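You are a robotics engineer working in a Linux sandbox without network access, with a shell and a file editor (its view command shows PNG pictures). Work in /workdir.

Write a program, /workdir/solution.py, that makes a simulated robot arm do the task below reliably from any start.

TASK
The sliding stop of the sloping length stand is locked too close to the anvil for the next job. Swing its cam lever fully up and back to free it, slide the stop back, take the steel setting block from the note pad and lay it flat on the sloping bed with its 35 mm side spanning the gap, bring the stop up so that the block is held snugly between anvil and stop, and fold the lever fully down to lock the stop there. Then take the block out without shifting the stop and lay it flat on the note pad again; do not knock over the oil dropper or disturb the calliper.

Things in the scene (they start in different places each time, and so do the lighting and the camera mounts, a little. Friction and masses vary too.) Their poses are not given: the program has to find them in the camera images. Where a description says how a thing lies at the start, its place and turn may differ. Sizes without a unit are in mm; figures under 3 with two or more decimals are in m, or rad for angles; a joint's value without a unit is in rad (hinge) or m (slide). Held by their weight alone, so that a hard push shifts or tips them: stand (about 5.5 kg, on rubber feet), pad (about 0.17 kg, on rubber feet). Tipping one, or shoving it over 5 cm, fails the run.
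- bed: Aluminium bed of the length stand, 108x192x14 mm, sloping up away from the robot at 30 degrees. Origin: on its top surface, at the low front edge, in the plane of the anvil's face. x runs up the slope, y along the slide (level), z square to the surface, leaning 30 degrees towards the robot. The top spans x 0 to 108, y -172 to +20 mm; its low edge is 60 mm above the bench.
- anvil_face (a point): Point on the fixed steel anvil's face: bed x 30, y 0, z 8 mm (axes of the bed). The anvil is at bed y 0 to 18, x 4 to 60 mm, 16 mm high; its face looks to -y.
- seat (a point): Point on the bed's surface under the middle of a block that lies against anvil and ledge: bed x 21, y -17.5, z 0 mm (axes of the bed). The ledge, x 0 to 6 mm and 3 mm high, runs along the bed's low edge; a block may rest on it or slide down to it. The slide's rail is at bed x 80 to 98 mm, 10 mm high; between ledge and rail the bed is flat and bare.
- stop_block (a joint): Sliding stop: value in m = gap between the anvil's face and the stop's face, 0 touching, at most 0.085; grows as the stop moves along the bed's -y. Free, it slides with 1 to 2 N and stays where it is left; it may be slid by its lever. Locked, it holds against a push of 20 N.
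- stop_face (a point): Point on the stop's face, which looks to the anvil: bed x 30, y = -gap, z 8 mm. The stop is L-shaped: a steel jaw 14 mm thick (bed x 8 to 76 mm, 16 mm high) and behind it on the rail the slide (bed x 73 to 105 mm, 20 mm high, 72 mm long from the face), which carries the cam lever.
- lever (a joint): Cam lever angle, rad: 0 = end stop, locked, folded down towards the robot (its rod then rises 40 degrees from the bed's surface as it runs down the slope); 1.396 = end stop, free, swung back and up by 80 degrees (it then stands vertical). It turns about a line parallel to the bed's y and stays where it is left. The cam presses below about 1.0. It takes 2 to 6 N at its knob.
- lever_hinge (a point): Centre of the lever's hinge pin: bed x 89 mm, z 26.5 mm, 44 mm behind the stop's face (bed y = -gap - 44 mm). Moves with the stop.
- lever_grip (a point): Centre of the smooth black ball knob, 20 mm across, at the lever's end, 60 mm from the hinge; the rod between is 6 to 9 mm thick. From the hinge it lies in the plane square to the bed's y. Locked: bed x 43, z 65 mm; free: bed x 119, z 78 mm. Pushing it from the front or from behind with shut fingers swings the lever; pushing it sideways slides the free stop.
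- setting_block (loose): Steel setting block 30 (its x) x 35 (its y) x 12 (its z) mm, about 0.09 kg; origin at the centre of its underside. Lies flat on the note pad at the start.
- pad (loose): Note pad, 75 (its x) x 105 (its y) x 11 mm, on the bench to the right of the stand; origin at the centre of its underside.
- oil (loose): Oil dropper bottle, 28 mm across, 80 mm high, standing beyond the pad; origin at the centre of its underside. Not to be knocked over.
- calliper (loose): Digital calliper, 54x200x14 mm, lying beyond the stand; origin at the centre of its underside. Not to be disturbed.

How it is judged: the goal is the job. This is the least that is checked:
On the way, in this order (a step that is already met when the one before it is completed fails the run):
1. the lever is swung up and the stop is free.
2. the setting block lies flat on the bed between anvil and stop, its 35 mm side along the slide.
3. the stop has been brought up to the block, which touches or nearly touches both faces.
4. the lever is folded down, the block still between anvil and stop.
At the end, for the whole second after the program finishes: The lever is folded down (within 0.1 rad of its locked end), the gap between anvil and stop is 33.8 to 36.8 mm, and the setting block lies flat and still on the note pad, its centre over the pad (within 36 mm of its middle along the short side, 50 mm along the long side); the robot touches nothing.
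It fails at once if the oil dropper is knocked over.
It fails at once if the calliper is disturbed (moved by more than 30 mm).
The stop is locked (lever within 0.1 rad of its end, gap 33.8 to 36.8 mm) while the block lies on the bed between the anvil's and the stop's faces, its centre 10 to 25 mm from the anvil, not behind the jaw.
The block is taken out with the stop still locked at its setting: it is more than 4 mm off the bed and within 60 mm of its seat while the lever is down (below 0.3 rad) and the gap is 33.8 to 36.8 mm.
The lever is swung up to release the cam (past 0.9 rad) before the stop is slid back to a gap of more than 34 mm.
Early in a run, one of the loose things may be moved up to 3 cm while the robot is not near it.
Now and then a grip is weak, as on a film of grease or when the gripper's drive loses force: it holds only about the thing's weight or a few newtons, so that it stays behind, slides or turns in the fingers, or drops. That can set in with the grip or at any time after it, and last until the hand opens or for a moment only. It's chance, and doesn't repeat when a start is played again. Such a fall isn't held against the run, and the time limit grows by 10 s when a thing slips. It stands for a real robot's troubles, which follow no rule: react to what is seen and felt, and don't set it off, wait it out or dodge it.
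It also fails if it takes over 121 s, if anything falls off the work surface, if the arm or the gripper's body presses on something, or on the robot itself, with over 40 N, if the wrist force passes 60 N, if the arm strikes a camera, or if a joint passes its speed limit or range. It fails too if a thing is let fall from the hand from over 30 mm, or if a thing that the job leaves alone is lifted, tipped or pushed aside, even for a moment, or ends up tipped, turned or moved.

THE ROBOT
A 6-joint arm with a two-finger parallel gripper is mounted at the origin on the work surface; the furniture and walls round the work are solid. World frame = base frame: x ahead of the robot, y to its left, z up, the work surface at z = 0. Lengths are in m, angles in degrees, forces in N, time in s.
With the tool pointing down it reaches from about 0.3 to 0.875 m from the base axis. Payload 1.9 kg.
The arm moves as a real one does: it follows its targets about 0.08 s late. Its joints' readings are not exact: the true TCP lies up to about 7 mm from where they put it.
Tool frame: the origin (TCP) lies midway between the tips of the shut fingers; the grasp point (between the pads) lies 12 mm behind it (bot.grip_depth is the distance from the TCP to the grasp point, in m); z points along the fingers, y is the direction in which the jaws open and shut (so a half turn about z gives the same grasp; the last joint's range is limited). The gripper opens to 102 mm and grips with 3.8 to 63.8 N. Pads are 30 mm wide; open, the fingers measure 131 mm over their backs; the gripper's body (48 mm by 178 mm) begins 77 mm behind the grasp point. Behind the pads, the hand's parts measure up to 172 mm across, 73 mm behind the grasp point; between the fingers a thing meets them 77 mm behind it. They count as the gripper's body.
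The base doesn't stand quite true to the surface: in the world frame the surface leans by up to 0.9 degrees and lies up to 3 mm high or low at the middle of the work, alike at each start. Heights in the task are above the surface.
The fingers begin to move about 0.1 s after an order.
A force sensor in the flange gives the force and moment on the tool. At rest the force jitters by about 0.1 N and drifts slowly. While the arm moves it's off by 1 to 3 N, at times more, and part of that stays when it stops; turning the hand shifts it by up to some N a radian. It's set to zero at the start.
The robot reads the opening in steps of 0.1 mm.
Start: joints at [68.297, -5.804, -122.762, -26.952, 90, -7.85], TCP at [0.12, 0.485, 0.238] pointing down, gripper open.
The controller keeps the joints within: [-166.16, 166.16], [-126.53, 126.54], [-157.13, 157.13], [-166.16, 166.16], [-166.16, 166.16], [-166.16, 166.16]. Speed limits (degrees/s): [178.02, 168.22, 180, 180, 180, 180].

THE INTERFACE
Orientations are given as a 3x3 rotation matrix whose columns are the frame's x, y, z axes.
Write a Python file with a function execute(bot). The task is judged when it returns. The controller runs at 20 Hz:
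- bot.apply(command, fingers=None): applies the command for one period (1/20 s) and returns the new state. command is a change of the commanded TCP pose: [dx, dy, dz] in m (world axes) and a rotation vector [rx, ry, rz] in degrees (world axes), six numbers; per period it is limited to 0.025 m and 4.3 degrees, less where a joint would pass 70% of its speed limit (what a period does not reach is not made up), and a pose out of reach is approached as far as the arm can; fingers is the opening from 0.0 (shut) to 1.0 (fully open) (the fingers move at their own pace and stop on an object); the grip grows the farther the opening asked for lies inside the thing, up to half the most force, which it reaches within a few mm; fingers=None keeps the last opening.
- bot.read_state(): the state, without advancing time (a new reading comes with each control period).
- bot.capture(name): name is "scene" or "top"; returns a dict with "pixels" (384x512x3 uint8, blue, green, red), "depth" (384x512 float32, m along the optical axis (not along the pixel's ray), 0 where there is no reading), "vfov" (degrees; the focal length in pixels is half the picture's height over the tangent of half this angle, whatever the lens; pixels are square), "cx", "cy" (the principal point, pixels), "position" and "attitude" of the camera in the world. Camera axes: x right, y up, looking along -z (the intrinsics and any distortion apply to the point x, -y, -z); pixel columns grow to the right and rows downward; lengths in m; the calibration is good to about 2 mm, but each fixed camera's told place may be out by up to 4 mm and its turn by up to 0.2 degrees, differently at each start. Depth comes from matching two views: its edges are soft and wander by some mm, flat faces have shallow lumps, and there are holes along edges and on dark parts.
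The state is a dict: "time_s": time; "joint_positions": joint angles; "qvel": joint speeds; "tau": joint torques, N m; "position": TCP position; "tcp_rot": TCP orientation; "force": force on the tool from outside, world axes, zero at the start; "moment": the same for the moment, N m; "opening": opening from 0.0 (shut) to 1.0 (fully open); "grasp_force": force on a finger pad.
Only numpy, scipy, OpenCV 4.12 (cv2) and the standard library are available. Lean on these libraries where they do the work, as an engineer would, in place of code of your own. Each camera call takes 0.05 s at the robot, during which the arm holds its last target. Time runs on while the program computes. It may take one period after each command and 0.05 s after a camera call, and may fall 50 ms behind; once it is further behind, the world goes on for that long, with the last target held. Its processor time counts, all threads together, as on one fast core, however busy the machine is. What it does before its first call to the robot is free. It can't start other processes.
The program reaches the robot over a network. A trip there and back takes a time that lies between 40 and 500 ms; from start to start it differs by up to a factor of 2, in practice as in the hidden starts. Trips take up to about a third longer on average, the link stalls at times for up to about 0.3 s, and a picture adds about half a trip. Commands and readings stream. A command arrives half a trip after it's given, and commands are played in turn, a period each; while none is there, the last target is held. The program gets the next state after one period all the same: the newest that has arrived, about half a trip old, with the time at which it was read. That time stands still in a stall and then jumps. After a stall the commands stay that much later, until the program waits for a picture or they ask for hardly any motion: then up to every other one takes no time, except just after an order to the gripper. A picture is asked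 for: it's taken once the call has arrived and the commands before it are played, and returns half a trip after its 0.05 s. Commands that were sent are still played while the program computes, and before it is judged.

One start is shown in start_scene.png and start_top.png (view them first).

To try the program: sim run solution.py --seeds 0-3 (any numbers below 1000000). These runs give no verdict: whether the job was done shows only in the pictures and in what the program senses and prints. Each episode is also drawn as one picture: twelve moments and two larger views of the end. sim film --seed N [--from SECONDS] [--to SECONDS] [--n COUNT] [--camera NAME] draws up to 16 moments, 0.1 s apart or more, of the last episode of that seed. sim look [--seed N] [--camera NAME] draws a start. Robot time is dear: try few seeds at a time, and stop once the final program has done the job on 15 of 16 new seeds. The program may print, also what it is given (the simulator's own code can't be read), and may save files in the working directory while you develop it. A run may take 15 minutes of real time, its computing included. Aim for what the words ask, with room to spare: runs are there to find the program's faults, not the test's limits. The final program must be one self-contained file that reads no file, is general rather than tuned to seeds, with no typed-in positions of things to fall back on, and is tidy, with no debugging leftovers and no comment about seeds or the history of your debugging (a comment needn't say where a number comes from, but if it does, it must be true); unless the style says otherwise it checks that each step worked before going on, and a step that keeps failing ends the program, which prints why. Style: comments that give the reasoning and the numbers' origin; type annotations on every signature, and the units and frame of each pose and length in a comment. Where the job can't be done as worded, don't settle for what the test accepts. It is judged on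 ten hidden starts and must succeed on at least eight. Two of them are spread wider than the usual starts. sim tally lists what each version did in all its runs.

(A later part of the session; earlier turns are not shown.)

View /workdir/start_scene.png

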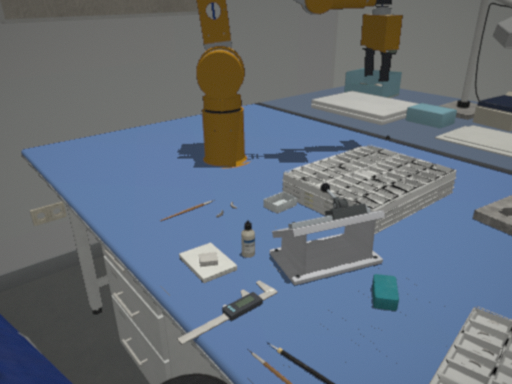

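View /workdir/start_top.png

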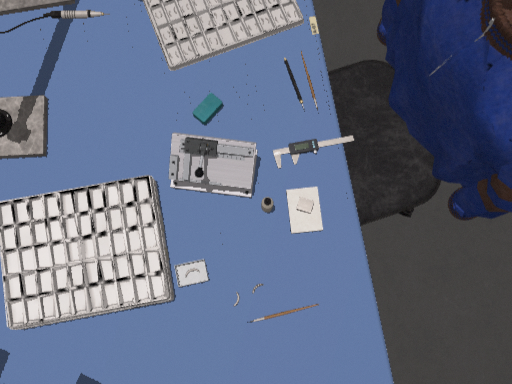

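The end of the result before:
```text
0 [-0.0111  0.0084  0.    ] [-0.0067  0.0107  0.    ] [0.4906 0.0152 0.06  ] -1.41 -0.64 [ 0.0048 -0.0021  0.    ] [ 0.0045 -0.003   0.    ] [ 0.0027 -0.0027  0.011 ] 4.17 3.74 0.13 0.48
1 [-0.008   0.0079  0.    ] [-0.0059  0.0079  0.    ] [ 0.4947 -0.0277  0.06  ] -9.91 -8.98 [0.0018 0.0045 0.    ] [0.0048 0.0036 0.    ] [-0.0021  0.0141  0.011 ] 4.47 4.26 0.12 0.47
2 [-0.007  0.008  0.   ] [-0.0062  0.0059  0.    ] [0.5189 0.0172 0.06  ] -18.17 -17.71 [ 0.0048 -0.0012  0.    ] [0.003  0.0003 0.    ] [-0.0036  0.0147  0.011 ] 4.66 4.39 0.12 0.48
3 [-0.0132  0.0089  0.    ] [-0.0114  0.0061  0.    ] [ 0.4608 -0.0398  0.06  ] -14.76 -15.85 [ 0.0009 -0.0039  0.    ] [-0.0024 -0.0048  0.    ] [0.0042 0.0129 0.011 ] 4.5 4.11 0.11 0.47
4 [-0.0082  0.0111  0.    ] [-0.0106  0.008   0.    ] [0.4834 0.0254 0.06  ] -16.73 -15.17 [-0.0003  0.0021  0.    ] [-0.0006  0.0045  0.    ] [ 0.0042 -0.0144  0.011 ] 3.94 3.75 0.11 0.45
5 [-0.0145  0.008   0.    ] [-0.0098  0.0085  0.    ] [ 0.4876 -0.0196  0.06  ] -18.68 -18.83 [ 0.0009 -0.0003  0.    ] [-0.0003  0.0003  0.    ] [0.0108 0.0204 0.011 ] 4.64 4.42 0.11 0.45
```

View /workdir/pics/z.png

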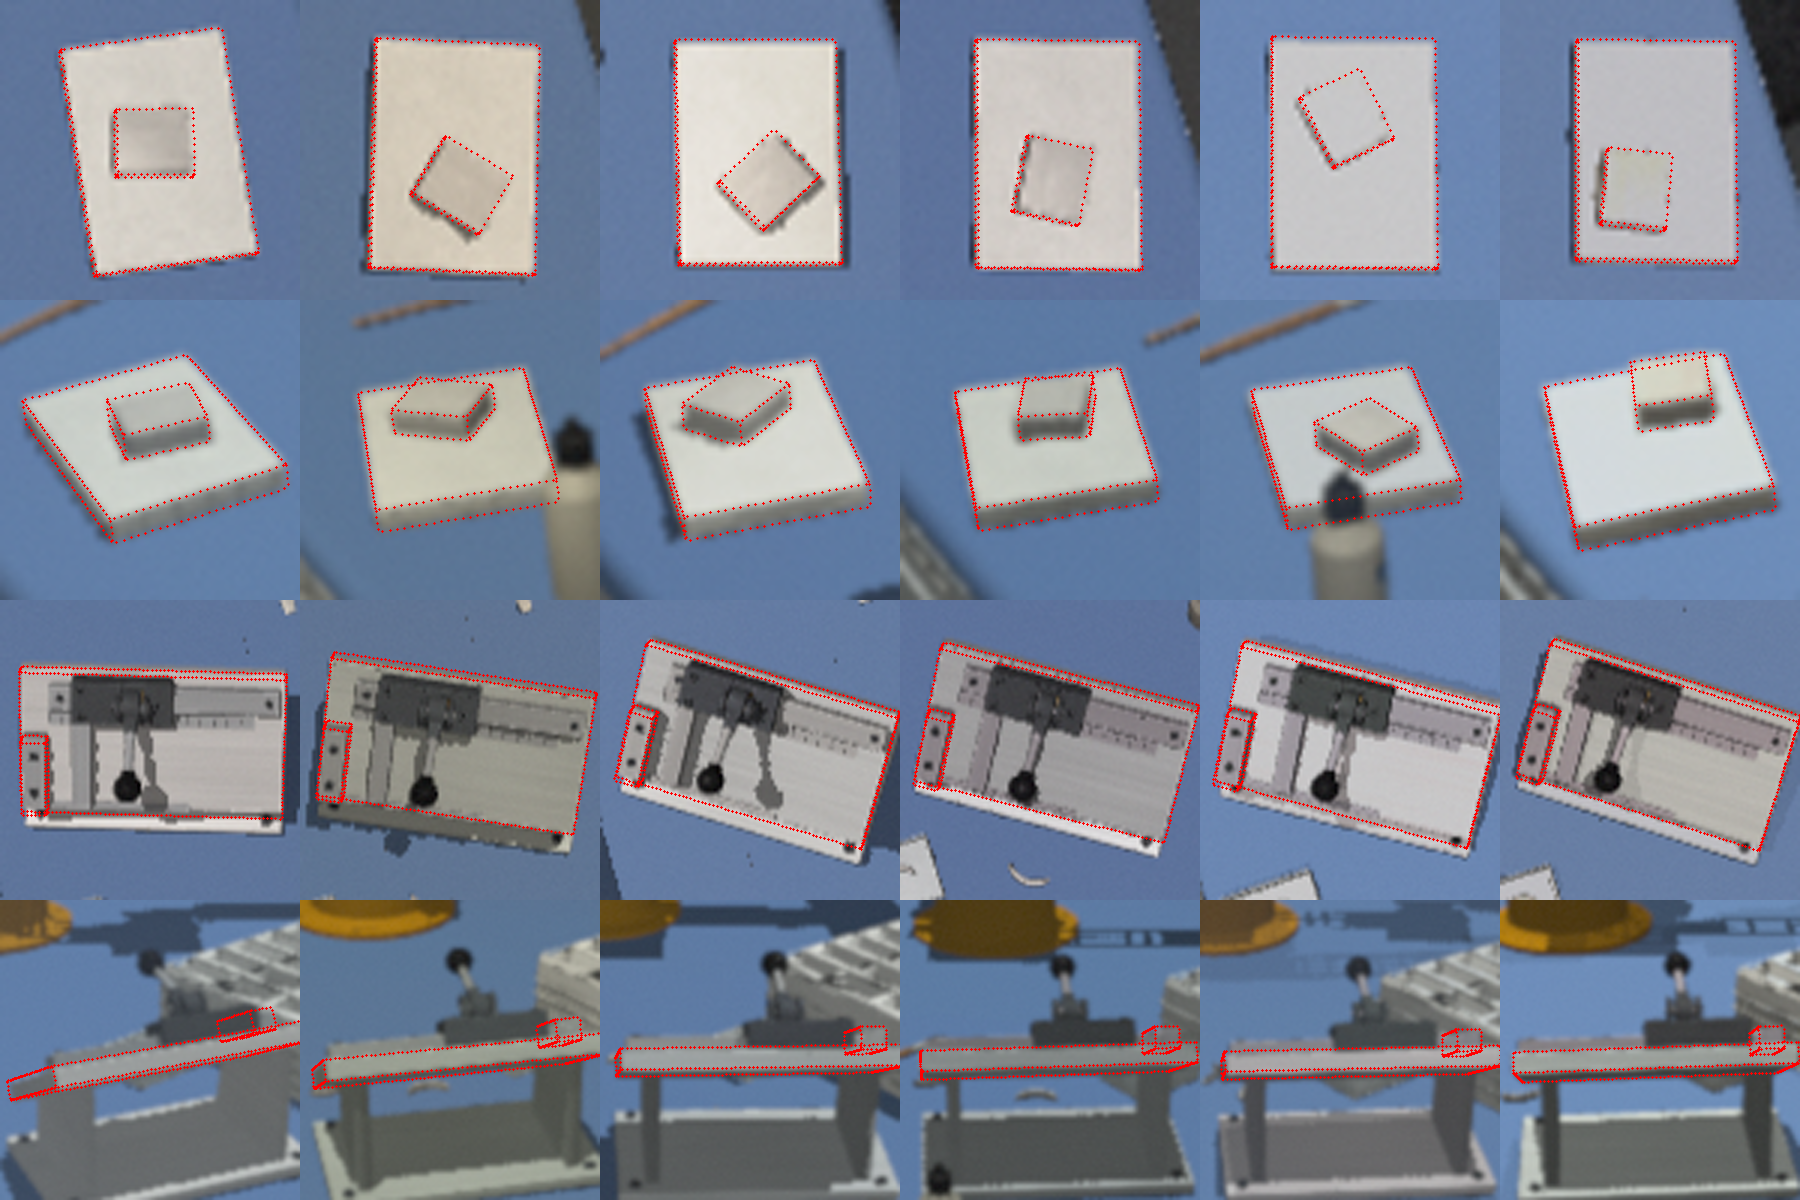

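```bash
cd /workdir; cat > e1_tail.py <<'E'
import pickle
class A:
    def __init__(s,bot):
        s.bot=bot;s.st=bot.read_state();s.cmd=Pose(s.st['position'],s.st['tcp_rot']);s.log=[];s.tag=''
    def step(s,p=None,f=None):
        p=p or s.cmd
        s.st=s.bot.apply(np.r_[p.pos-s.cmd.pos,np.degrees(turn_between(s.cmd.rot,p.rot))],f);s.cmd=p
        s.log.append((s.tag,p.pos,s.st))
    def hold(s,n,f=None):
        for i in range(n): s.step(None,f)
    def go(s,p,v=.15):
        a=s.cmd;r=turn_between(a.rot,p.rot);n=int(max(norm(p.pos-a.pos)/v,norm(r)/.7,.4)*20)
        for i in range(1,n+1):
            t=i/n;t=t*t*(3-2*t);s.step(Pose(a.pos+t*(p.pos-a.pos),turn(r*t)@a.rot))
    def probe(s,d,dist,th=4,v=.004):
        s.hold(12);f0=s.st['force']
        for i in range(int(dist/v*20)):
            s.step(s.cmd.shifted(d*v/20))
            if -(s.st['force']-f0)@d>th:break
        p=s.st['position'];s.hold(12)
        for i in range(20): s.step(s.cmd.shifted(-d*v/20))
        return p
def execute(bot):
    top=Camera(bot.capture('top'));ax=top.pose.rot[:,2];mid=top.pose.pos-ax*top.pose.pos[2]/ax[2]
    R=turn(top.level(mid));bench=Pose(mid-R@mid,R)
    bed=bench.carry(find_bed(top));a=A(bot)
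    m=top.pixels.max(2)<35
    pts=bed.local(bench.at(top.on_level(m,.1378)));k=knob_at(.02,0);pts=pts[np.linalg.norm(pts-k,axis=1)<.025];ky=pts.mean(0)[1];print(pts.mean(0),len(pts))
    T=bed.rot@np.diag([1,-1,-1.]);bx,by,bz=bed.rot.T
    P=lambda *p:Pose(bed.at(p),T)
    try:
        a.tag='go';a.step(None,0.)
        a.go(P(.042,-.13,.13),.25);a.go(P(.042,-.13,.012))
        a.tag='z';z=bed.local(a.probe(-bz,.03))[2];print('z',z)
        a.tag='go';a.go(P(.042,-.13,z+.012));a.go(P(-.028,-.13,z+.012));a.go(P(-.028,-.13,z-.008))
        a.tag='x';x=bed.local(a.probe(bx,.03))[0]+.015;print('x',x)
        a.tag='go';a.go(P(-.028,-.13,z+.1));a.step(None,.046/.102);a.go(P(x+k[0],ky,z+.1));a.go(P(x+k[0],ky,z+k[2]-.0115))
        a.tag='y';y=bed.local(a.probe(by,.03))[1];print('y',y-ky,a.st['opening']*.102)
        a.tag='go';a.go(a.cmd.shifted(-by*.017))
        a.tag='y2';y2=bed.local(a.probe(-by,.03))[1];print('y',y2-ky)
        y=(y+y2)/2;a.tag='go';a.go(P(x+k[0],y,z+k[2]-.0115));a.hold(8)
        a.tag='grip'
        for w in (21,20,19.5,19,18,16,19): a.hold(12,w/102)
        def K(t,dy=0): q=knob_at(0,t);return P(x+q[0],y+dy,z+q[2]-.0115)
        a.tag='swing';f0=a.st['force']
        for t in np.r_[np.linspace(0,1.3,60),np.linspace(1.3,1.45,30)]:
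            a.step(K(t))
            if norm(a.st['force']-f0)>18:break
        print(t);a.hold(10);a.go(K(1.37));a.hold(8)
        a.tag='slide';a.go(K(1.37,-.03),.02);a.hold(10)
        a.tag='open';a.hold(15,.45);a.go(a.cmd.shifted(bz*.04));a.hold(8)
        sh=[bot.capture(n) for n in('top','scene')];pickle.dump(sh,open('data/e1s.pkl','wb'))
    finally: pickle.dump((tuple(bed),a.log),open('data/e1.pkl','wb'))
E
cat p_head.py p_vis.py e1_tail.py > e1.py; sim run e1.py --seeds 0
cat > l1.py <<'E'
import pickle,numpy as np
(p,R),L=pickle.load(open('data/e1.pkl','rb'))
np.set_printoptions(precision=1,suppress=True,floatmode='fixed',linewidth=200)
for i,(t,c,s) in enumerate(L):
    if i%(10 if t=='go' else 4)==0: print(i,t,'%.2f'%s['time_s'],(c-p)@R*1e3,(s['position']-c)@R*1e3,s['force']@R,'%.1f %.1f'%(s['opening']*102,s['grasp_force']))
print(s['joint_positions'])
E
python3 l1.py
```

```text
seed 0: ran (61.88 s, 0.05 s of it while the program computed)
  peaks (forces smoothed over 0.04 s; joint_speed as a share of its limit): {'wrist_N': 31.07, 'joint_speed': 0.42}
  printed:
    [ 0.04744832 -0.06310798  0.0624414 ] 60
    z 0.0057335213638775384
    x 0.0458507306694519
    y 0.037096456379081454 0.04605306002353864
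    y -0.009972899221641976
    1.45
seed 0 drawn, picture: /workdir/pics/film_7_0.png
1 run
0 go 0.41 [-242.7  457.8  348.7] [ 0.0 -0.0 -0.0] [-0.2 -0.1  0.1] 102.0 0.0
10 go 0.94 [-217.9  406.5  329.6] [-23.4  47.3  17.5] [-0.6 -0.7 -0.4] 64.7 0.0
20 go 1.43 [-157.1  281.1  283.0] [-51.3 106.2  39.9] [ 0.2  0.5 -1.0] 0.4 0.0
30 go 1.91 [-81.0 123.9 224.5] [-64.6 134.2  50.7] [ 2.2 -0.7 -0.7] 0.4 0.0
40 go 2.42 [-10.0 -22.7 169.9] [-32.6 129.1  60.4] [ 3.4 -1.9 -0.8] 0.4 0.0
50 go 2.91 [  35.4 -116.3  135.1] [-8.1 86.5 45.3] [ 5.5 -5.2 -0.7] 0.4 0.0
60 go 3.42 [  42.0 -130.0   99.4] [25.0 17.6 49.6] [ 4.1 -5.3  0.1] 0.4 0.0
70 go 3.90 [  42.0 -130.0   12.0] [32.9 10.5 96.1] [ 4.4 -5.4 -0.1] 0.4 0.0
72 z 4.04 [  42.0 -130.0   12.0] [30.3 11.0 60.2] [ 4.7 -5.1  0.5] 0.4 0.0
76 z 4.22 [  42.0 -130.0   12.0] [28.2 11.5 23.7] [ 5.7 -5.9 -0.6] 0.4 0.0
80 z 4.45 [  42.0 -130.0   12.0] [30.2 11.1 16.9] [ 4.8 -5.0 -0.5] 0.4 0.0
84 z 4.63 [  42.0 -130.0   11.6] [32.2 10.8 19.3] [ 4.6 -5.0  0.3] 0.4 0.0
88 z 4.83 [  42.0 -130.0   10.8] [31.0 11.0 18.9] [ 4.4 -5.1 -0.1] 0.4 0.0
92 z 5.04 [  42.0 -130.0   10.0] [30.4 11.0 18.5] [ 4.5 -5.4  0.2] 0.4 0.0
96 z 5.25 [  42.0 -130.0    9.2] [30.4 11.1 18.3] [ 4.4 -5.9  0.7] 0.4 0.0
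100 z 5.43 [  42.0 -130.0    8.4] [30.4 11.1 18.4] [ 4.6 -5.3  0.3] 0.4 0.0
104 z 5.62 [  42.0 -130.0    7.6] [30.4 11.1 18.5] [ 4.5 -5.2  0.7] 0.4 0.0
108 z 5.84 [  42.0 -130.0    6.8] [30.4 11.1 18.5] [ 4.9 -5.1  0.0] 0.4 0.0
112 z 6.04 [  42.0 -130.0    6.0] [30.4 11.1 18.5] [ 4.8 -5.1  0.2] 0.4 0.0
116 z 6.23 [  42.0 -130.0    5.2] [30.4 11.1 18.5] [ 4.8 -5.2 -0.0] 0.4 0.0
120 z 6.45 [  42.0 -130.0    4.4] [30.4 11.1 18.4] [ 4.9 -4.8  0.1] 0.4 0.0
124 z 6.63 [  42.0 -130.0    3.6] [30.4 11.1 18.5] [ 4.7 -4.7  0.5] 0.4 0.0
128 z 6.83 [  42.0 -130.0    2.8] [30.4 11.1 18.6] [ 4.6 -4.5  0.3] 0.4 0.0
132 z 7.05 [  42.0 -130.0    2.0] [30.4 11.1 18.5] [ 4.4 -5.0  0.5] 0.4 0.0
136 z 7.24 [  42.0 -130.0    1.2] [30.4 11.1 18.5] [ 4.7 -4.3  0.0] 0.4 0.0
140 z 7.43 [  42.0 -130.0    0.4] [30.5 11.1 18.5] [ 4.8 -5.2  0.0] 0.4 0.0
144 z 7.64 [  42.0 -130.0   -0.4] [30.4 11.1 18.5] [ 5.2 -4.6 -0.2] 0.4 0.0
148 z 7.83 [  42.0 -130.0   -1.2] [30.4 11.1 18.6] [ 5.1 -4.6 -0.3] 0.4 0.0
152 z 8.05 [  42.0 -130.0   -2.0] [30.4 11.1 18.5] [ 5.3 -4.4 -0.2] 0.4 0.0
156 z 8.21 [  42.0 -130.0   -2.8] [30.4 11.1 18.6] [ 5.2 -4.8  0.6] 0.4 0.0
160 z 8.43 [  42.0 -130.0   -3.6] [30.4 11.1 18.5] [ 4.9 -5.2  0.8] 0.4 0.0
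164 z 8.64 [  42.0 -130.0   -4.4] [30.4 11.1 18.5] [ 4.7 -5.2  0.7] 0.4 0.0
168 z 8.85 [  42.0 -130.0   -5.2] [30.4 11.1 18.5] [ 4.8 -4.8  0.4] 0.4 0.0
172 z 9.03 [  42.0 -130.0   -6.0] [30.4 11.1 18.5] [ 4.7 -5.6  0.9] 0.4 0.0
176 z 9.24 [  42.0 -130.0   -6.8] [30.4 11.1 18.5] [ 4.5 -5.3  0.9] 0.4 0.0
180 z 9.43 [  42.0 -130.0   -7.6] [30.4 11.1 18.5] [ 4.7 -5.3  0.6] 0.4 0.0
184 z 9.64 [  42.0 -130.0   -8.4] [30.4 11.1 18.5] [ 4.9 -5.7  0.4] 0.4 0.0
188 z 9.83 [  42.0 -130.0   -9.2] [30.4 11.1 18.5] [ 5.0 -5.8  0.7] 0.4 0.0
192 z 9.99 [  42.0 -130.0  -10.0] [30.4 11.1 18.7] [ 4.7 -5.9  1.0] 0.4 0.0
196 z 10.23 [  42.0 -130.0  -10.8] [30.4 11.1 18.5] [ 4.9 -5.5  0.6] 0.4 0.0
200 z 10.43 [  42.0 -130.0  -11.6] [30.4 11.1 18.6] [ 5.3 -5.3  0.6] 0.4 0.0
204 z 10.65 [  42.0 -130.0  -12.4] [30.4 11.1 18.5] [ 5.3 -5.1  0.7] 0.4 0.0
208 z 10.85 [  42.0 -130.0  -13.0] [30.6 11.1 18.6] [ 0.5 -3.9 11.3] 0.4 5.2
212 z 11.04 [  42.0 -130.0  -13.0] [30.7 11.0 18.4] [-4.2 -2.7 21.6] 0.4 10.5
216 z 11.25 [  42.0 -130.0  -13.0] [30.8 11.0 18.3] [-7.7 -2.2 28.9] 0.4 14.3
220 z 11.40 [  42.0 -130.0  -12.8] [30.8 11.0 18.1] [-7.7 -2.2 29.2] 0.4 14.2
224 z 11.61 [  42.0 -130.0  -12.0] [30.8 11.0 17.3] [-7.8 -2.2 28.9] 0.4 14.2
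228 z 11.83 [  42.0 -130.0  -11.2] [30.8 11.0 16.5] [-7.9 -2.1 28.4] 0.4 14.0
232 z 12.03 [  42.0 -130.0  -10.4] [30.7 11.1 15.9] [-5.9 -3.5 17.9] 0.4 8.9
236 z 12.24 [  42.0 -130.0   -9.6] [30.6 11.1 15.3] [-0.6 -5.0  5.9] 0.4 2.9
240 go 12.41 [  42.0 -130.0   -7.9] [31.0 11.2 14.1] [ 4.1 -4.8  0.4] 0.4 0.0
250 go 12.93 [  23.9 -130.0   17.7] [46.9 11.6 -2.6] [ 4.6 -5.3 -0.7] 0.4 0.0
260 go 13.44 [ -28.0 -130.0    7.7] [58.3 11.5 27.6] [ 4.1 -3.9  1.0] 0.4 0.0
268 x 13.78 [ -28.0 -130.0   -2.3] [31.6 10.3 31.4] [ 5.3 -4.7  1.4] 0.4 0.0
272 x 14.03 [ -28.0 -130.0   -2.3] [29.0 11.7 15.5] [ 4.5 -4.9 -0.7] 0.4 0.0
276 x 14.24 [ -28.0 -130.0   -2.3] [31.2 11.2 17.2] [ 4.6 -5.0  0.6] 0.4 0.0
280 x 14.41 [ -27.2 -130.0   -2.3] [30.6 11.1 17.3] [ 4.4 -4.9  0.4] 0.4 0.0
284 x 14.65 [ -26.4 -130.0   -2.3] [29.6 11.1 17.4] [ 4.3 -5.3  0.1] 0.4 0.0
288 x 14.81 [ -25.6 -130.0   -2.3] [28.8 11.1 17.3] [ 4.8 -5.0  0.3] 0.4 0.0
292 x 15.04 [ -24.8 -130.0   -2.3] [28.7 10.7 17.1] [ 4.2 -5.2  0.3] 0.4 0.0
296 x 15.20 [ -24.0 -130.0   -2.3] [28.6 10.9 17.0] [ 4.4 -5.6  0.7] 0.4 0.0
300 x 15.45 [ -23.2 -130.0   -2.3] [28.8 11.1 16.9] [ 4.4 -5.2  0.2] 0.4 0.0
304 x 15.64 [ -22.4 -130.0   -2.3] [28.8 11.1 16.9] [ 4.8 -5.5 -0.4] 0.4 0.0
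308 x 15.82 [ -21.6 -130.0   -2.3] [28.7 11.1 16.9] [ 4.6 -5.1 -0.2] 0.4 0.0
312 x 16.02 [ -20.8 -130.0   -2.3] [28.7 11.1 16.9] [ 4.6 -4.9  0.0] 0.4 0.0
316 x 16.24 [ -20.0 -130.0   -2.3] [28.8 11.1 16.9] [ 4.5 -4.8  0.4] 0.4 0.0
320 x 16.40 [ -19.2 -130.0   -2.3] [28.6 11.1 16.9] [ 3.8 -5.1  0.5] 0.4 0.0
324 x 16.65 [ -18.4 -130.0   -2.3] [28.8 11.1 16.9] [ 4.3 -4.5  0.1] 0.4 0.0
328 x 16.83 [ -17.6 -130.0   -2.3] [28.8 11.1 16.9] [ 4.2 -4.6 -0.3] 0.4 0.0
332 x 17.03 [ -16.8 -130.0   -2.3] [28.8 11.1 16.9] [ 4.7 -5.3  0.3] 0.4 0.0
336 x 17.24 [ -16.0 -130.0   -2.3] [28.8 11.1 16.9] [ 4.5 -5.2  0.2] 0.4 0.0
340 x 17.44 [ -15.2 -130.0   -2.3] [28.8 11.1 16.9] [ 4.2 -5.9 -0.1] 0.4 0.0
344 x 17.65 [ -14.4 -130.0   -2.3] [28.9 11.1 16.9] [ 3.4 -6.0 -0.8] 0.4 0.0
348 x 17.85 [ -13.6 -130.0   -2.3] [28.8 11.1 16.9] [ 3.5 -4.7 -0.3] 0.4 0.0
352 x 18.00 [ -12.8 -130.0   -2.3] [28.7 11.1 16.9] [ 4.3 -4.9  0.2] 0.4 0.0
356 x 18.24 [ -12.0 -130.0   -2.3] [28.8 11.1 16.9] [ 4.0 -5.3 -0.1] 0.4 0.0
360 x 18.38 [ -11.2 -130.0   -2.3] [28.5 11.1 16.9] [ 4.4 -5.4  0.1] 0.4 0.0
364 x 18.63 [ -10.4 -130.0   -2.3] [28.8 11.1 16.9] [ 4.4 -5.3 -0.2] 0.4 0.0
368 x 18.84 [  -9.6 -130.0   -2.3] [28.8 11.1 16.9] [ 4.0 -5.1 -0.1] 0.4 0.0
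372 x 19.02 [  -8.8 -130.0   -2.3] [28.7 11.1 16.9] [ 4.6 -5.8 -0.3] 0.4 0.0
376 x 19.23 [  -8.0 -130.0   -2.3] [28.8 11.1 16.9] [ 4.7 -4.7  0.1] 0.4 0.0
380 x 19.44 [  -7.2 -130.0   -2.3] [28.8 11.1 16.9] [ 4.2 -5.1 -0.3] 0.4 0.0
384 x 19.63 [  -6.4 -130.0   -2.3] [28.8 11.1 16.9] [ 5.0 -4.3  0.0] 0.4 0.0
388 x 19.84 [  -5.6 -130.0   -2.3] [28.8 11.1 16.9] [ 4.7 -4.7  0.1] 0.4 0.0
392 x 20.01 [  -4.8 -130.0   -2.3] [28.7 11.1 16.9] [ 4.5 -4.6  0.3] 0.4 0.0
396 x 20.24 [  -4.0 -130.0   -2.3] [28.8 11.1 16.9] [ 4.5 -4.7  0.3] 0.4 0.0
400 x 20.42 [  -3.2 -130.0   -2.3] [28.7 11.1 16.9] [ 4.8 -5.2  0.1] 0.4 0.0
404 x 20.62 [  -2.4 -130.0   -2.3] [28.8 11.1 16.9] [ 4.9 -4.9 -0.5] 0.4 0.0
408 x 20.83 [  -1.6 -130.0   -2.3] [28.8 11.1 16.9] [ 5.0 -5.1  0.5] 0.4 0.0
412 x 21.04 [  -0.8 -130.0   -2.3] [28.8 11.1 16.9] [ 4.4 -5.0  0.2] 0.4 0.0
416 x 21.24 [   0.0 -130.0   -2.3] [28.8 11.1 16.9] [ 4.7 -5.0  0.6] 0.4 0.0
420 x 21.44 [   0.8 -130.0   -2.3] [28.8 11.1 16.9] [ 4.5 -4.3  0.6] 0.4 0.0
424 x 21.60 [   1.6 -130.0   -2.3] [28.6 11.1 16.9] [ 4.7 -4.7 -0.2] 0.4 0.0
428 x 21.82 [   2.0 -130.0   -2.3] [29.1 11.1 16.9] [ 4.9 -4.2 -0.2] 0.4 0.0
432 x 22.02 [   2.0 -130.0   -2.3] [29.9 11.1 16.9] [ 4.5 -4.5  0.2] 0.4 0.0
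436 x 22.15 [   2.0 -130.0   -2.3] [30.5 11.1 16.9] [ 4.3 -4.5  0.1] 0.4 0.0
440 x 22.44 [   1.6 -130.0   -2.3] [30.9 11.1 16.9] [ 4.5 -4.6 -0.0] 0.4 0.0
444 x 22.62 [   0.8 -130.0   -2.3] [31.7 11.1 16.9] [ 4.6 -4.8 -0.0] 0.4 0.0
448 x 22.85 [   0.0 -130.0   -2.3] [32.4 11.1 16.9] [ 4.6 -4.4  0.0] 0.4 0.0
452 x 23.04 [  -0.8 -130.0   -2.3] [32.2 11.5 16.8] [ 4.9 -5.5  0.4] 0.4 0.0
456 x 23.18 [  -1.6 -130.0   -2.3] [32.3 11.4 16.8] [ 4.5 -5.3  0.2] 0.4 0.0
460 go 23.44 [  -3.4 -130.0    3.7] [33.0 11.2 10.9] [ 4.6 -4.7  0.3] 0.4 0.0
470 go 23.88 [ -26.6 -130.0   99.8] [ 49.5  12.0 -75.4] [ 5.2 -4.9 -0.7] 0.4 0.0
480 go 24.43 [  15.1 -105.3  105.7] [ -4.2 -15.8  14.0] [ 5.5 -5.6  1.7] 0.4 0.0
490 go 24.94 [ 88.9 -63.1 105.7] [-50.3 -40.4  12.0] [ 4.0 -5.0 -0.2] 45.5 0.0
500 y 25.45 [ 88.9 -63.1  59.3] [36.0 10.0 59.8] [ 5.1 -4.4  0.1] 46.1 0.0
504 y 25.64 [ 88.9 -63.1  59.3] [39.0  9.2 50.2] [ 4.7 -4.7  1.8] 46.1 0.0
508 y 25.78 [ 88.9 -63.1  59.3] [35.5  8.7 23.1] [ 5.0 -4.5 -0.0] 46.1 0.0
512 y 26.01 [ 88.9 -62.7  59.3] [34.3  8.6 10.8] [ 4.7 -4.8  0.9] 46.1 0.0
516 y 26.24 [ 88.9 -61.9  59.3] [38.3  8.0 15.2] [ 4.2 -5.6 -0.1] 46.1 0.0
520 y 26.45 [ 88.9 -61.1  59.3] [37.3  8.0 13.9] [ 4.4 -5.7  0.0] 46.1 0.0
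524 y 26.64 [ 88.9 -60.3  59.3] [37.0  7.9 13.4] [ 4.3 -5.7  0.0] 46.1 0.0
528 y 26.81 [ 88.9 -59.5  59.3] [37.0  7.8 13.3] [ 4.5 -6.0  0.1] 46.1 0.0
532 y 26.92 [ 88.9 -58.7  59.3] [37.0  7.4 13.3] [ 4.4 -5.9  0.0] 46.1 0.0
536 y 27.24 [ 88.9 -57.9  59.3] [37.0  7.7 13.3] [ 4.8 -5.0 -0.0] 46.1 0.0
540 y 27.44 [ 88.9 -57.1  59.3] [37.0  7.1 13.3] [ 5.0 -5.1  0.1] 46.1 0.0
544 y 27.64 [ 88.9 -56.3  59.3] [37.1  7.2 13.3] [ 4.5 -4.9  0.1] 46.1 0.0
548 y 27.82 [ 88.9 -55.5  59.3] [37.1  7.2 13.3] [ 4.5 -5.3  0.3] 46.1 0.0
552 y 28.01 [ 88.9 -54.7  59.3] [37.1  7.1 13.3] [ 4.2 -5.4  0.5] 46.1 0.0
556 y 28.23 [ 88.9 -53.9  59.3] [37.0  7.2 13.3] [ 4.2 -5.3  0.0] 46.1 0.0
560 y 28.42 [ 88.9 -53.1  59.3] [36.9  7.2 13.2] [ 4.7 -5.1  0.6] 46.1 0.0
564 y 28.42 [ 88.9 -52.3  59.3] [36.9  6.4 13.2] [ 4.7 -5.1  0.6] 46.1 0.0
568 y 28.85 [ 88.9 -51.5  59.3] [36.9  7.3 13.3] [ 4.9 -4.6 -0.2] 46.1 0.0
572 y 29.04 [ 88.9 -50.7  59.3] [36.9  7.1 13.2] [ 4.8 -5.0 -0.0] 46.1 0.0
576 y 29.24 [ 88.9 -49.9  59.3] [36.9  7.1 13.2] [ 4.7 -5.6 -0.0] 46.1 0.0
580 y 29.44 [ 88.9 -49.1  59.3] [36.9  7.1 13.2] [ 4.6 -5.4 -0.2] 46.1 0.0
584 y 29.62 [ 88.9 -48.3  59.3] [36.8  7.0 13.2] [ 4.2 -5.2 -0.2] 46.1 0.0
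588 y 29.84 [ 88.9 -47.5  59.3] [36.9  7.1 13.2] [ 4.8 -5.2 -0.1] 46.1 0.0
592 y 30.04 [ 88.9 -46.7  59.3] [36.9  7.1 13.2] [ 4.8 -5.4  0.2] 46.1 0.0
596 y 30.15 [ 88.9 -45.9  59.3] [36.9  6.7 13.2] [ 5.0 -5.2  0.4] 46.1 0.0
600 y 30.45 [ 88.9 -45.1  59.3] [36.9  7.1 13.2] [ 5.2 -5.2 -0.2] 46.1 0.0
604 y 30.60 [ 88.9 -44.3  59.3] [36.9  6.9 13.2] [ 5.6 -5.5  0.1] 46.1 0.0
608 y 30.82 [ 88.9 -43.5  59.3] [36.9  7.0 13.2] [ 5.3 -5.3  0.6] 46.1 0.0
612 y 31.02 [ 88.9 -42.7  59.3] [36.9  7.0 13.2] [ 5.2 -5.6  0.3] 46.1 0.0
616 y 31.24 [ 88.9 -41.9  59.3] [36.9  7.1 13.2] [ 5.2 -5.2 -0.1] 46.1 0.0
620 y 31.43 [ 88.9 -41.1  59.3] [36.9  7.1 13.2] [ 5.2 -5.6 -0.0] 46.1 0.0
624 y 31.63 [ 88.9 -40.3  59.3] [36.9  7.0 13.2] [ 5.0 -5.4  0.5] 46.1 0.0
628 y 31.82 [ 88.9 -39.5  59.3] [36.8  7.0 13.2] [ 5.3 -5.4  0.5] 46.1 0.0
632 y 32.03 [ 88.9 -38.7  59.3] [36.8  7.1 13.2] [ 5.4 -5.2  0.3] 46.1 0.0
636 y 32.23 [ 88.9 -37.9  59.3] [36.8  7.1 13.2] [ 4.9 -5.2  0.2] 46.1 0.0
640 y 32.40 [ 88.9 -37.1  59.3] [36.8  6.9 13.2] [ 4.9 -4.7  0.3] 46.1 0.0
644 y 32.62 [ 88.9 -36.3  59.3] [36.8  7.0 13.2] [ 4.8 -6.0  0.2] 46.1 0.0
648 y 32.83 [ 88.9 -35.5  59.3] [36.8  7.1 13.2] [ 4.6 -5.5  1.0] 46.1 0.0
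652 y 33.04 [ 88.9 -34.7  59.3] [36.7  7.1 13.2] [ 4.6 -5.3  0.9] 46.1 0.0
656 y 33.20 [ 88.9 -33.9  59.3] [36.7  6.9 13.2] [ 5.0 -5.4  0.9] 46.1 0.0
660 y 33.43 [ 88.9 -33.1  59.3] [36.7  7.1 13.2] [ 5.5 -5.3  0.6] 46.1 0.0
664 y 33.63 [ 88.9 -33.1  59.3] [36.7  7.9 13.2] [ 4.7 -5.0 -0.1] 46.1 0.0
668 y 33.84 [ 88.9 -33.1  59.3] [36.6  8.7 13.2] [ 5.2 -5.3  0.1] 46.1 0.0
672 y 34.02 [ 88.9 -33.1  59.3] [36.7  9.4 13.2] [ 4.6 -5.7  0.5] 46.1 0.0
676 y 34.24 [ 88.9 -33.9  59.3] [36.8 10.3 13.2] [ 5.0 -5.4  0.4] 46.1 0.0
680 y 34.39 [ 88.9 -34.7  59.3] [36.9 11.1 13.2] [ 4.9 -5.4  0.4] 46.1 0.0
684 y 34.59 [ 88.9 -35.5  59.3] [36.8 11.7 13.2] [ 4.8 -5.3  0.3] 46.1 0.0
688 y 34.80 [ 88.9 -36.3  59.3] [36.9 11.8 13.2] [ 5.0 -4.9  0.6] 46.1 0.0
692 y 35.03 [ 88.9 -37.1  59.3] [36.9 11.4 13.2] [ 4.8 -4.6 -0.1] 46.1 0.0
700 go 35.44 [ 88.9 -54.1  59.3] [37.0 26.7 13.2] [ 4.4 -5.2 -0.1] 46.1 0.0
704 y2 35.62 [ 88.9 -54.1  59.3] [37.1 23.7 13.3] [ 5.3 -4.3  0.2] 46.1 0.0
708 y2 35.83 [ 88.9 -54.1  59.3] [37.1 10.6 13.3] [ 4.3 -4.8  0.7] 46.1 0.0
712 y2 36.04 [ 88.9 -54.1  59.3] [37.0  8.3 13.3] [ 5.4 -5.0  0.9] 46.1 0.0
716 y2 36.23 [ 88.9 -54.9  59.3] [37.0  9.9 13.3] [ 5.8 -4.6  0.2] 46.1 0.0
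720 y2 36.42 [ 88.9 -55.7  59.3] [37.0 11.0 13.3] [ 5.0 -4.6  0.2] 46.1 0.0
724 y2 36.64 [ 88.9 -56.5  59.3] [37.0 11.8 13.2] [ 4.9 -4.7  0.1] 46.1 0.0
728 y2 36.77 [ 88.9 -57.3  59.3] [36.9 11.8 13.2] [ 4.8 -4.6  0.4] 46.1 0.0
732 y2 37.02 [ 88.9 -58.1  59.3] [36.8 11.1 13.2] [ 5.1 -4.5 -0.3] 46.1 0.0
736 y2 37.21 [ 88.9 -58.9  59.3] [36.9 11.1 13.2] [ 5.3 -5.2  0.1] 46.1 0.0
740 y2 37.38 [ 88.9 -59.7  59.3] [36.8 11.3 13.2] [ 5.6 -5.4  0.2] 46.1 0.0
744 y2 37.63 [ 88.9 -60.5  59.3] [36.8 11.1 13.2] [ 5.3 -5.6 -0.1] 46.1 0.0
748 y2 37.84 [ 88.9 -61.3  59.3] [36.7 11.0 13.2] [ 5.2 -5.2  0.5] 46.1 0.0
752 y2 38.04 [ 88.9 -62.1  59.3] [36.7 11.1 13.2] [ 4.8 -4.7  0.6] 46.1 0.0
756 y2 38.24 [ 88.9 -62.9  59.3] [36.6 11.1 13.2] [ 5.5 -5.8  0.2] 46.1 0.0
760 y2 38.45 [ 88.9 -63.7  59.3] [36.6 11.1 13.2] [ 5.3 -5.1 -0.2] 46.1 0.0
764 y2 38.63 [ 88.9 -64.5  59.3] [36.8 11.1 13.2] [ 4.7 -4.6 -0.2] 46.1 0.0
768 y2 38.84 [ 88.9 -65.3  59.3] [36.8 11.1 13.2] [ 4.8 -4.9 -0.1] 46.1 0.0
772 y2 39.00 [ 88.9 -66.1  59.3] [36.9 11.2 13.2] [ 4.9 -4.4  0.1] 46.1 0.0
776 y2 39.24 [ 88.9 -66.9  59.3] [36.9 11.1 13.2] [ 4.7 -4.0  0.3] 46.1 0.0
780 y2 39.42 [ 88.9 -67.7  59.3] [36.9 11.1 13.2] [ 4.9 -4.3  0.3] 46.1 0.0
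784 y2 39.62 [ 88.9 -68.5  59.3] [36.9 11.2 13.3] [ 5.5 -4.0  0.5] 46.1 0.0
788 y2 39.83 [ 88.9 -69.3  59.3] [36.9 11.1 13.3] [ 5.2 -4.2  0.4] 46.1 0.0
792 y2 40.04 [ 88.9 -70.1  59.3] [36.9 11.1 13.2] [ 4.9 -4.0  0.0] 46.1 0.0
796 y2 40.22 [ 88.9 -70.9  59.3] [36.9 11.2 13.2] [ 4.7 -4.2  0.0] 46.1 0.0
800 y2 40.44 [ 88.9 -71.7  59.3] [36.9 11.1 13.2] [ 4.7 -4.2  0.5] 46.1 0.0
804 y2 40.62 [ 88.9 -72.5  59.3] [36.9 11.1 13.2] [ 5.0 -3.8  0.1] 46.1 0.0
808 y2 40.82 [ 88.9 -73.3  59.3] [36.9 11.2 13.2] [ 5.0 -3.6  0.3] 46.1 0.0
812 y2 41.01 [ 88.9 -74.1  59.3] [36.9 11.2 13.3] [ 4.5 -4.1  0.9] 46.1 0.0
816 y2 41.23 [ 88.9 -74.9  59.3] [36.9 11.1 13.2] [ 4.9 -4.5 -0.0] 46.1 0.0
820 y2 41.44 [ 88.9 -75.7  59.3] [36.9 11.1 13.2] [ 5.0 -4.1 -0.0] 46.1 0.0
824 y2 41.58 [ 88.9 -76.5  59.3] [36.9 11.3 13.2] [ 4.5 -4.0  0.0] 46.1 0.0
828 y2 41.85 [ 88.9 -77.3  59.3] [36.9 11.0 13.2] [ 4.3 -4.3  0.0] 46.1 0.0
832 y2 42.00 [ 88.9 -78.1  59.3] [36.9 11.2 13.2] [ 5.1 -4.6  0.1] 46.1 0.0
836 y2 42.25 [ 88.9 -78.9  59.3] [36.9 11.0 13.2] [ 5.0 -4.8 -0.5] 46.1 0.0
840 y2 42.43 [ 88.9 -79.7  59.3] [36.9 11.1 13.2] [ 5.0 -4.9 -0.1] 46.1 0.0
844 y2 42.64 [ 88.9 -80.5  59.3] [36.9 11.1 13.2] [ 4.9 -5.0 -0.0] 46.1 0.0
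848 y2 42.80 [ 88.9 -81.3  59.3] [36.8 11.2 13.2] [ 5.2 -4.5  0.0] 46.1 0.0
852 y2 43.02 [ 88.9 -82.1  59.3] [36.9 11.1 13.2] [ 5.0 -4.8  0.1] 46.1 0.0
856 y2 43.22 [ 88.9 -82.9  59.3] [36.9 11.2 13.2] [ 5.0 -4.7  0.3] 46.1 0.0
860 y2 43.42 [ 88.9 -83.7  59.3] [36.9 11.1 13.2] [ 4.7 -4.2  0.1] 46.1 0.0
864 y2 43.61 [ 88.9 -84.1  59.3] [36.9 10.8 13.3] [ 4.5 -4.6  0.4] 46.1 0.0
868 y2 43.84 [ 88.9 -84.1  59.3] [36.9  9.9 13.2] [ 4.4 -4.4  0.5] 46.1 0.0
872 y2 44.03 [ 88.9 -84.1  59.3] [36.9  9.4 13.3] [ 4.8 -5.2  0.2] 46.1 0.0
876 y2 44.24 [ 88.9 -83.7  59.3] [36.9  9.0 13.3] [ 4.9 -5.1  0.3] 46.1 0.0
880 y2 44.43 [ 88.9 -82.9  59.3] [36.9  8.2 13.2] [ 5.0 -5.0  0.1] 46.1 0.0
884 y2 44.63 [ 88.9 -82.1  59.3] [36.9  7.4 13.2] [ 4.8 -5.4  0.0] 46.1 0.0
888 y2 44.84 [ 88.9 -81.3  59.3] [36.9  7.6 13.2] [ 4.5 -4.8 -0.1] 46.1 0.0
892 y2 45.03 [ 88.9 -80.5  59.3] [37.0  7.8 13.2] [ 5.0 -5.2  0.1] 46.1 0.0
900 go 45.42 [ 88.9 -54.3  59.3] [ 37.1 -16.9  13.3] [ 4.4 -5.6  0.0] 46.1 0.0
910 go 45.92 [ 88.9 -49.5  59.3] [36.9  9.5 13.3] [ 4.4 -4.6 -0.1] 46.1 0.0
912 grip 45.98 [ 88.9 -49.5  59.3] [36.9 10.8 13.3] [ 4.5 -4.7 -0.5] 46.1 0.0
916 grip 46.25 [ 88.9 -49.5  59.3] [36.9  9.6 13.3] [ 4.6 -5.1  0.1] 46.1 0.0
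920 grip 46.43 [ 88.9 -49.5  59.3] [36.8  9.4 13.2] [ 4.5 -5.1  0.1] 33.9 0.0
924 grip 46.62 [ 88.9 -49.5  59.3] [36.9  9.4 13.2] [ 4.4 -5.5  0.0] 21.2 0.0
928 grip 46.84 [ 88.9 -49.5  59.3] [36.9  9.4 13.2] [ 4.4 -5.1  0.1] 21.1 0.0
932 grip 47.04 [ 88.9 -49.5  59.3] [36.8  9.4 13.2] [ 4.5 -5.2  0.1] 20.1 0.0
936 grip 47.23 [ 88.9 -49.5  59.3] [36.8  9.4 13.2] [ 4.3 -5.1  0.3] 20.0 0.0
940 grip 47.42 [ 88.9 -49.5  59.3] [36.8  9.4 13.2] [ 4.6 -5.2  0.1] 20.0 0.0
944 grip 47.64 [ 88.9 -49.5  59.3] [36.9  9.4 13.2] [ 4.7 -5.1 -0.1] 19.6 0.0
948 grip 47.83 [ 88.9 -49.5  59.3] [36.8  9.4 13.2] [ 4.3 -5.3  0.2] 19.4 0.0
952 grip 48.03 [ 88.9 -49.5  59.3] [36.8  9.4 13.2] [ 4.5 -5.4  0.0] 19.4 0.0
956 grip 48.21 [ 88.9 -49.5  59.3] [36.8  9.4 13.2] [ 4.5 -5.4  0.1] 19.2 0.0
960 grip 48.42 [ 88.9 -49.5  59.3] [36.8  9.4 13.2] [ 4.4 -5.3  0.1] 19.0 0.0
964 grip 48.60 [ 88.9 -49.5  59.3] [36.8  9.4 13.2] [ 4.6 -5.2 -0.1] 19.0 0.0
968 grip 48.83 [ 88.9 -49.5  59.3] [36.8  9.4 13.2] [ 4.6 -5.3  0.2] 18.2 0.0
972 grip 49.04 [ 88.9 -49.5  59.3] [36.9  9.4 13.3] [ 4.6 -5.2  0.2] 18.0 0.0
976 grip 49.20 [ 88.9 -49.5  59.3] [36.8  9.4 13.2] [ 4.5 -5.3  0.2] 18.0 0.0
980 grip 49.43 [ 88.9 -49.5  59.3] [36.8  9.4 13.2] [ 4.4 -5.3  0.2] 16.5 0.0
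984 grip 49.64 [ 88.9 -49.5  59.3] [36.8  9.4 13.2] [ 4.3 -5.3  0.1] 16.1 0.0
988 grip 49.83 [ 88.9 -49.5  59.3] [36.8  9.4 13.2] [ 4.6 -5.3  0.1] 15.9 0.0
992 grip 49.98 [ 88.9 -49.5  59.3] [36.8  9.4 13.2] [ 4.5 -5.4  0.2] 16.9 0.0
996 swing 50.23 [ 89.7 -49.5  60.3] [36.0  9.4 12.2] [ 4.5 -5.3  0.1] 19.0 0.0
1000 swing 50.44 [ 93.4 -49.5  64.1] [32.3  9.4  8.4] [ 4.7 -5.2  0.1] 19.0 0.0
1004 swing 50.64 [ 97.4 -49.5  67.6] [28.2  9.4  5.2] [ 4.1 -5.0 -0.2] 19.0 0.0
1008 swing 50.73 [101.7 -49.5  70.7] [25.7  9.3  4.1] [ 4.6 -4.9  0.1] 19.0 0.0
1012 swing 51.02 [106.2 -49.5  73.4] [27.9  8.8  7.4] [ 4.6 -5.4  0.1] 19.0 0.0
1016 swing 51.20 [110.9 -49.5  75.8] [25.4  9.2  6.6] [ 4.7 -5.0 -0.2] 19.0 0.0
1020 swing 51.38 [115.9 -49.5  77.7] [24.9  9.4  7.8] [ 5.0 -4.8 -0.6] 19.0 0.0
1024 swing 51.64 [121.0 -49.5  79.1] [26.0  9.4  9.5] [ 5.0 -5.2  0.1] 19.0 0.0
1028 swing 51.85 [126.1 -49.5  80.1] [25.9  9.4 10.5] [ 4.4 -5.6 -0.1] 19.0 0.0
1032 swing 52.03 [131.4 -49.5  80.6] [25.3  9.5 11.4] [ 4.1 -5.4 -0.1] 19.0 0.0
1036 swing 52.24 [136.7 -49.5  80.7] [25.4  9.5 12.5] [ 3.6 -4.8 -0.6] 19.0 0.0
1040 swing 52.43 [142.0 -49.5  80.3] [25.1  9.4 13.5] [ 3.9 -5.3  0.5] 19.0 0.0
1044 swing 52.64 [147.2 -49.5  79.5] [25.9  9.4 15.1] [ 4.8 -5.5 -0.4] 19.0 0.0
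1048 swing 52.81 [152.3 -49.5  78.1] [24.9  9.4 15.9] [ 4.8 -5.1 -0.3] 19.0 0.0
1052 swing 53.03 [157.3 -49.5  76.4] [25.6  9.4 16.6] [ 4.7 -5.0  0.3] 19.0 0.0
1056 swing 53.24 [160.0 -49.5  75.2] [28.3  9.5 16.5] [ 5.1 -5.0 -0.4] 19.0 0.0
1060 swing 53.42 [161.1 -49.5  74.7] [31.5  9.4 15.5] [ 4.0 -4.7  0.8] 19.0 0.0
1064 swing 53.63 [162.2 -49.5  74.1] [34.7  9.5 14.1] [ 4.4 -4.9  0.0] 19.0 0.0
1068 swing 53.83 [163.3 -49.5  73.5] [34.7  9.4 14.5] [ 3.7 -5.6  0.4] 19.0 0.0
1072 swing 54.04 [164.4 -49.5  72.9] [34.8  9.4 14.4] [ 4.4 -5.3  0.7] 19.0 0.0
1076 swing 54.24 [165.5 -49.5  72.3] [34.8  9.5 14.4] [ 4.8 -5.1  1.1] 19.0 0.0
1080 swing 54.44 [166.6 -49.5  71.7] [34.8  9.4 14.5] [ 5.4 -4.1  0.7] 19.0 0.0
1084 swing 54.62 [167.6 -49.5  71.0] [34.6  9.5 14.6] [ 4.7 -4.9  0.5] 19.0 0.0
1088 swing 54.85 [167.6 -49.5  71.0] [35.9  9.5 13.9] [ 4.4 -5.0  0.5] 19.0 0.0
1092 swing 55.02 [167.6 -49.5  71.0] [36.7  9.4 13.3] [ 3.8 -4.8  0.2] 19.0 0.0
1096 swing 55.23 [167.0 -49.5  71.4] [37.5  9.5 12.7] [ 4.1 -4.5  0.2] 19.0 0.0
1100 swing 55.43 [164.1 -49.5  73.1] [40.3  9.5 11.1] [ 3.9 -4.7  0.1] 19.0 0.0
1104 swing 55.64 [163.5 -49.5  73.5] [40.1  9.6 10.9] [ 4.5 -5.2  0.2] 19.0 0.0
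1108 swing 55.83 [163.5 -49.5  73.5] [37.6 10.0 12.4] [ 4.6 -5.0 -0.2] 19.0 0.0
1112 slide 56.03 [163.5 -50.0  73.5] [37.0 10.3 13.5] [ 4.9 -5.0  0.0] 19.0 0.0
1116 slide 56.23 [163.5 -52.9  73.5] [37.0 12.9 13.5] [ 4.3 -5.5 -0.2] 19.0 0.0
1120 slide 56.42 [163.5 -57.8  73.5] [37.0 17.0 13.5] [ 4.9 -5.2 -0.3] 19.0 0.0
1124 slide 56.63 [163.5 -63.8  73.5] [37.0 20.7 13.4] [ 4.6 -4.3  0.5] 19.0 0.0
1128 slide 56.84 [163.5 -69.9  73.5] [36.8 21.6 13.3] [ 4.7 -5.3  0.3] 19.0 0.0
1132 slide 57.01 [163.5 -75.1  73.5] [36.3 21.9 13.0] [ 4.4 -4.5  1.1] 19.0 0.0
1136 slide 57.24 [163.5 -78.6  73.5] [36.6 18.2 13.0] [ 4.4 -4.5  0.5] 19.0 0.0
1140 slide 57.42 [163.5 -79.5  73.5] [36.6 14.4 13.0] [ 5.1 -4.4  0.5] 19.0 0.0
1144 slide 57.62 [163.5 -79.5  73.5] [36.7 10.5 13.0] [ 4.3 -5.3  0.0] 19.0 0.0
1148 slide 57.83 [163.5 -79.5  73.5] [36.9  9.4 13.2] [ 5.0 -4.8  0.2] 19.0 0.0
1152 open 58.01 [163.5 -79.5  73.5] [36.9  9.4 13.2] [ 4.8 -4.7  0.1] 19.0 0.0
1156 open 58.20 [163.5 -79.5  73.5] [36.9  9.4 13.2] [ 5.0 -4.9  0.1] 19.0 0.0
1160 open 58.43 [163.5 -79.5  73.5] [36.8  9.4 13.2] [ 5.0 -4.9  0.1] 42.8 0.0
1164 open 58.62 [163.5 -79.5  73.5] [36.8  9.4 13.2] [ 4.8 -4.8  0.2] 45.8 0.0
1168 open 58.85 [163.5 -79.5  93.5] [36.9  9.4 -6.8] [ 4.8 -4.5  0.1] 45.9 0.0
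1172 open 59.01 [163.5 -79.5 113.5] [ 36.8   9.4 -26.7] [ 4.8 -4.6 -0.2] 45.9 0.0
1176 open 59.25 [163.5 -79.5 113.5] [36.7  9.9 -4.9] [ 4.6 -4.3  0.2] 45.9 0.0
1180 open 59.44 [163.5 -79.5 113.5] [40.5  9.6 17.7] [ 5.1 -5.3  1.1] 45.9 0.0
[ -13.9    7.2 -127.6  -72.7   95.6  -11.4]
```

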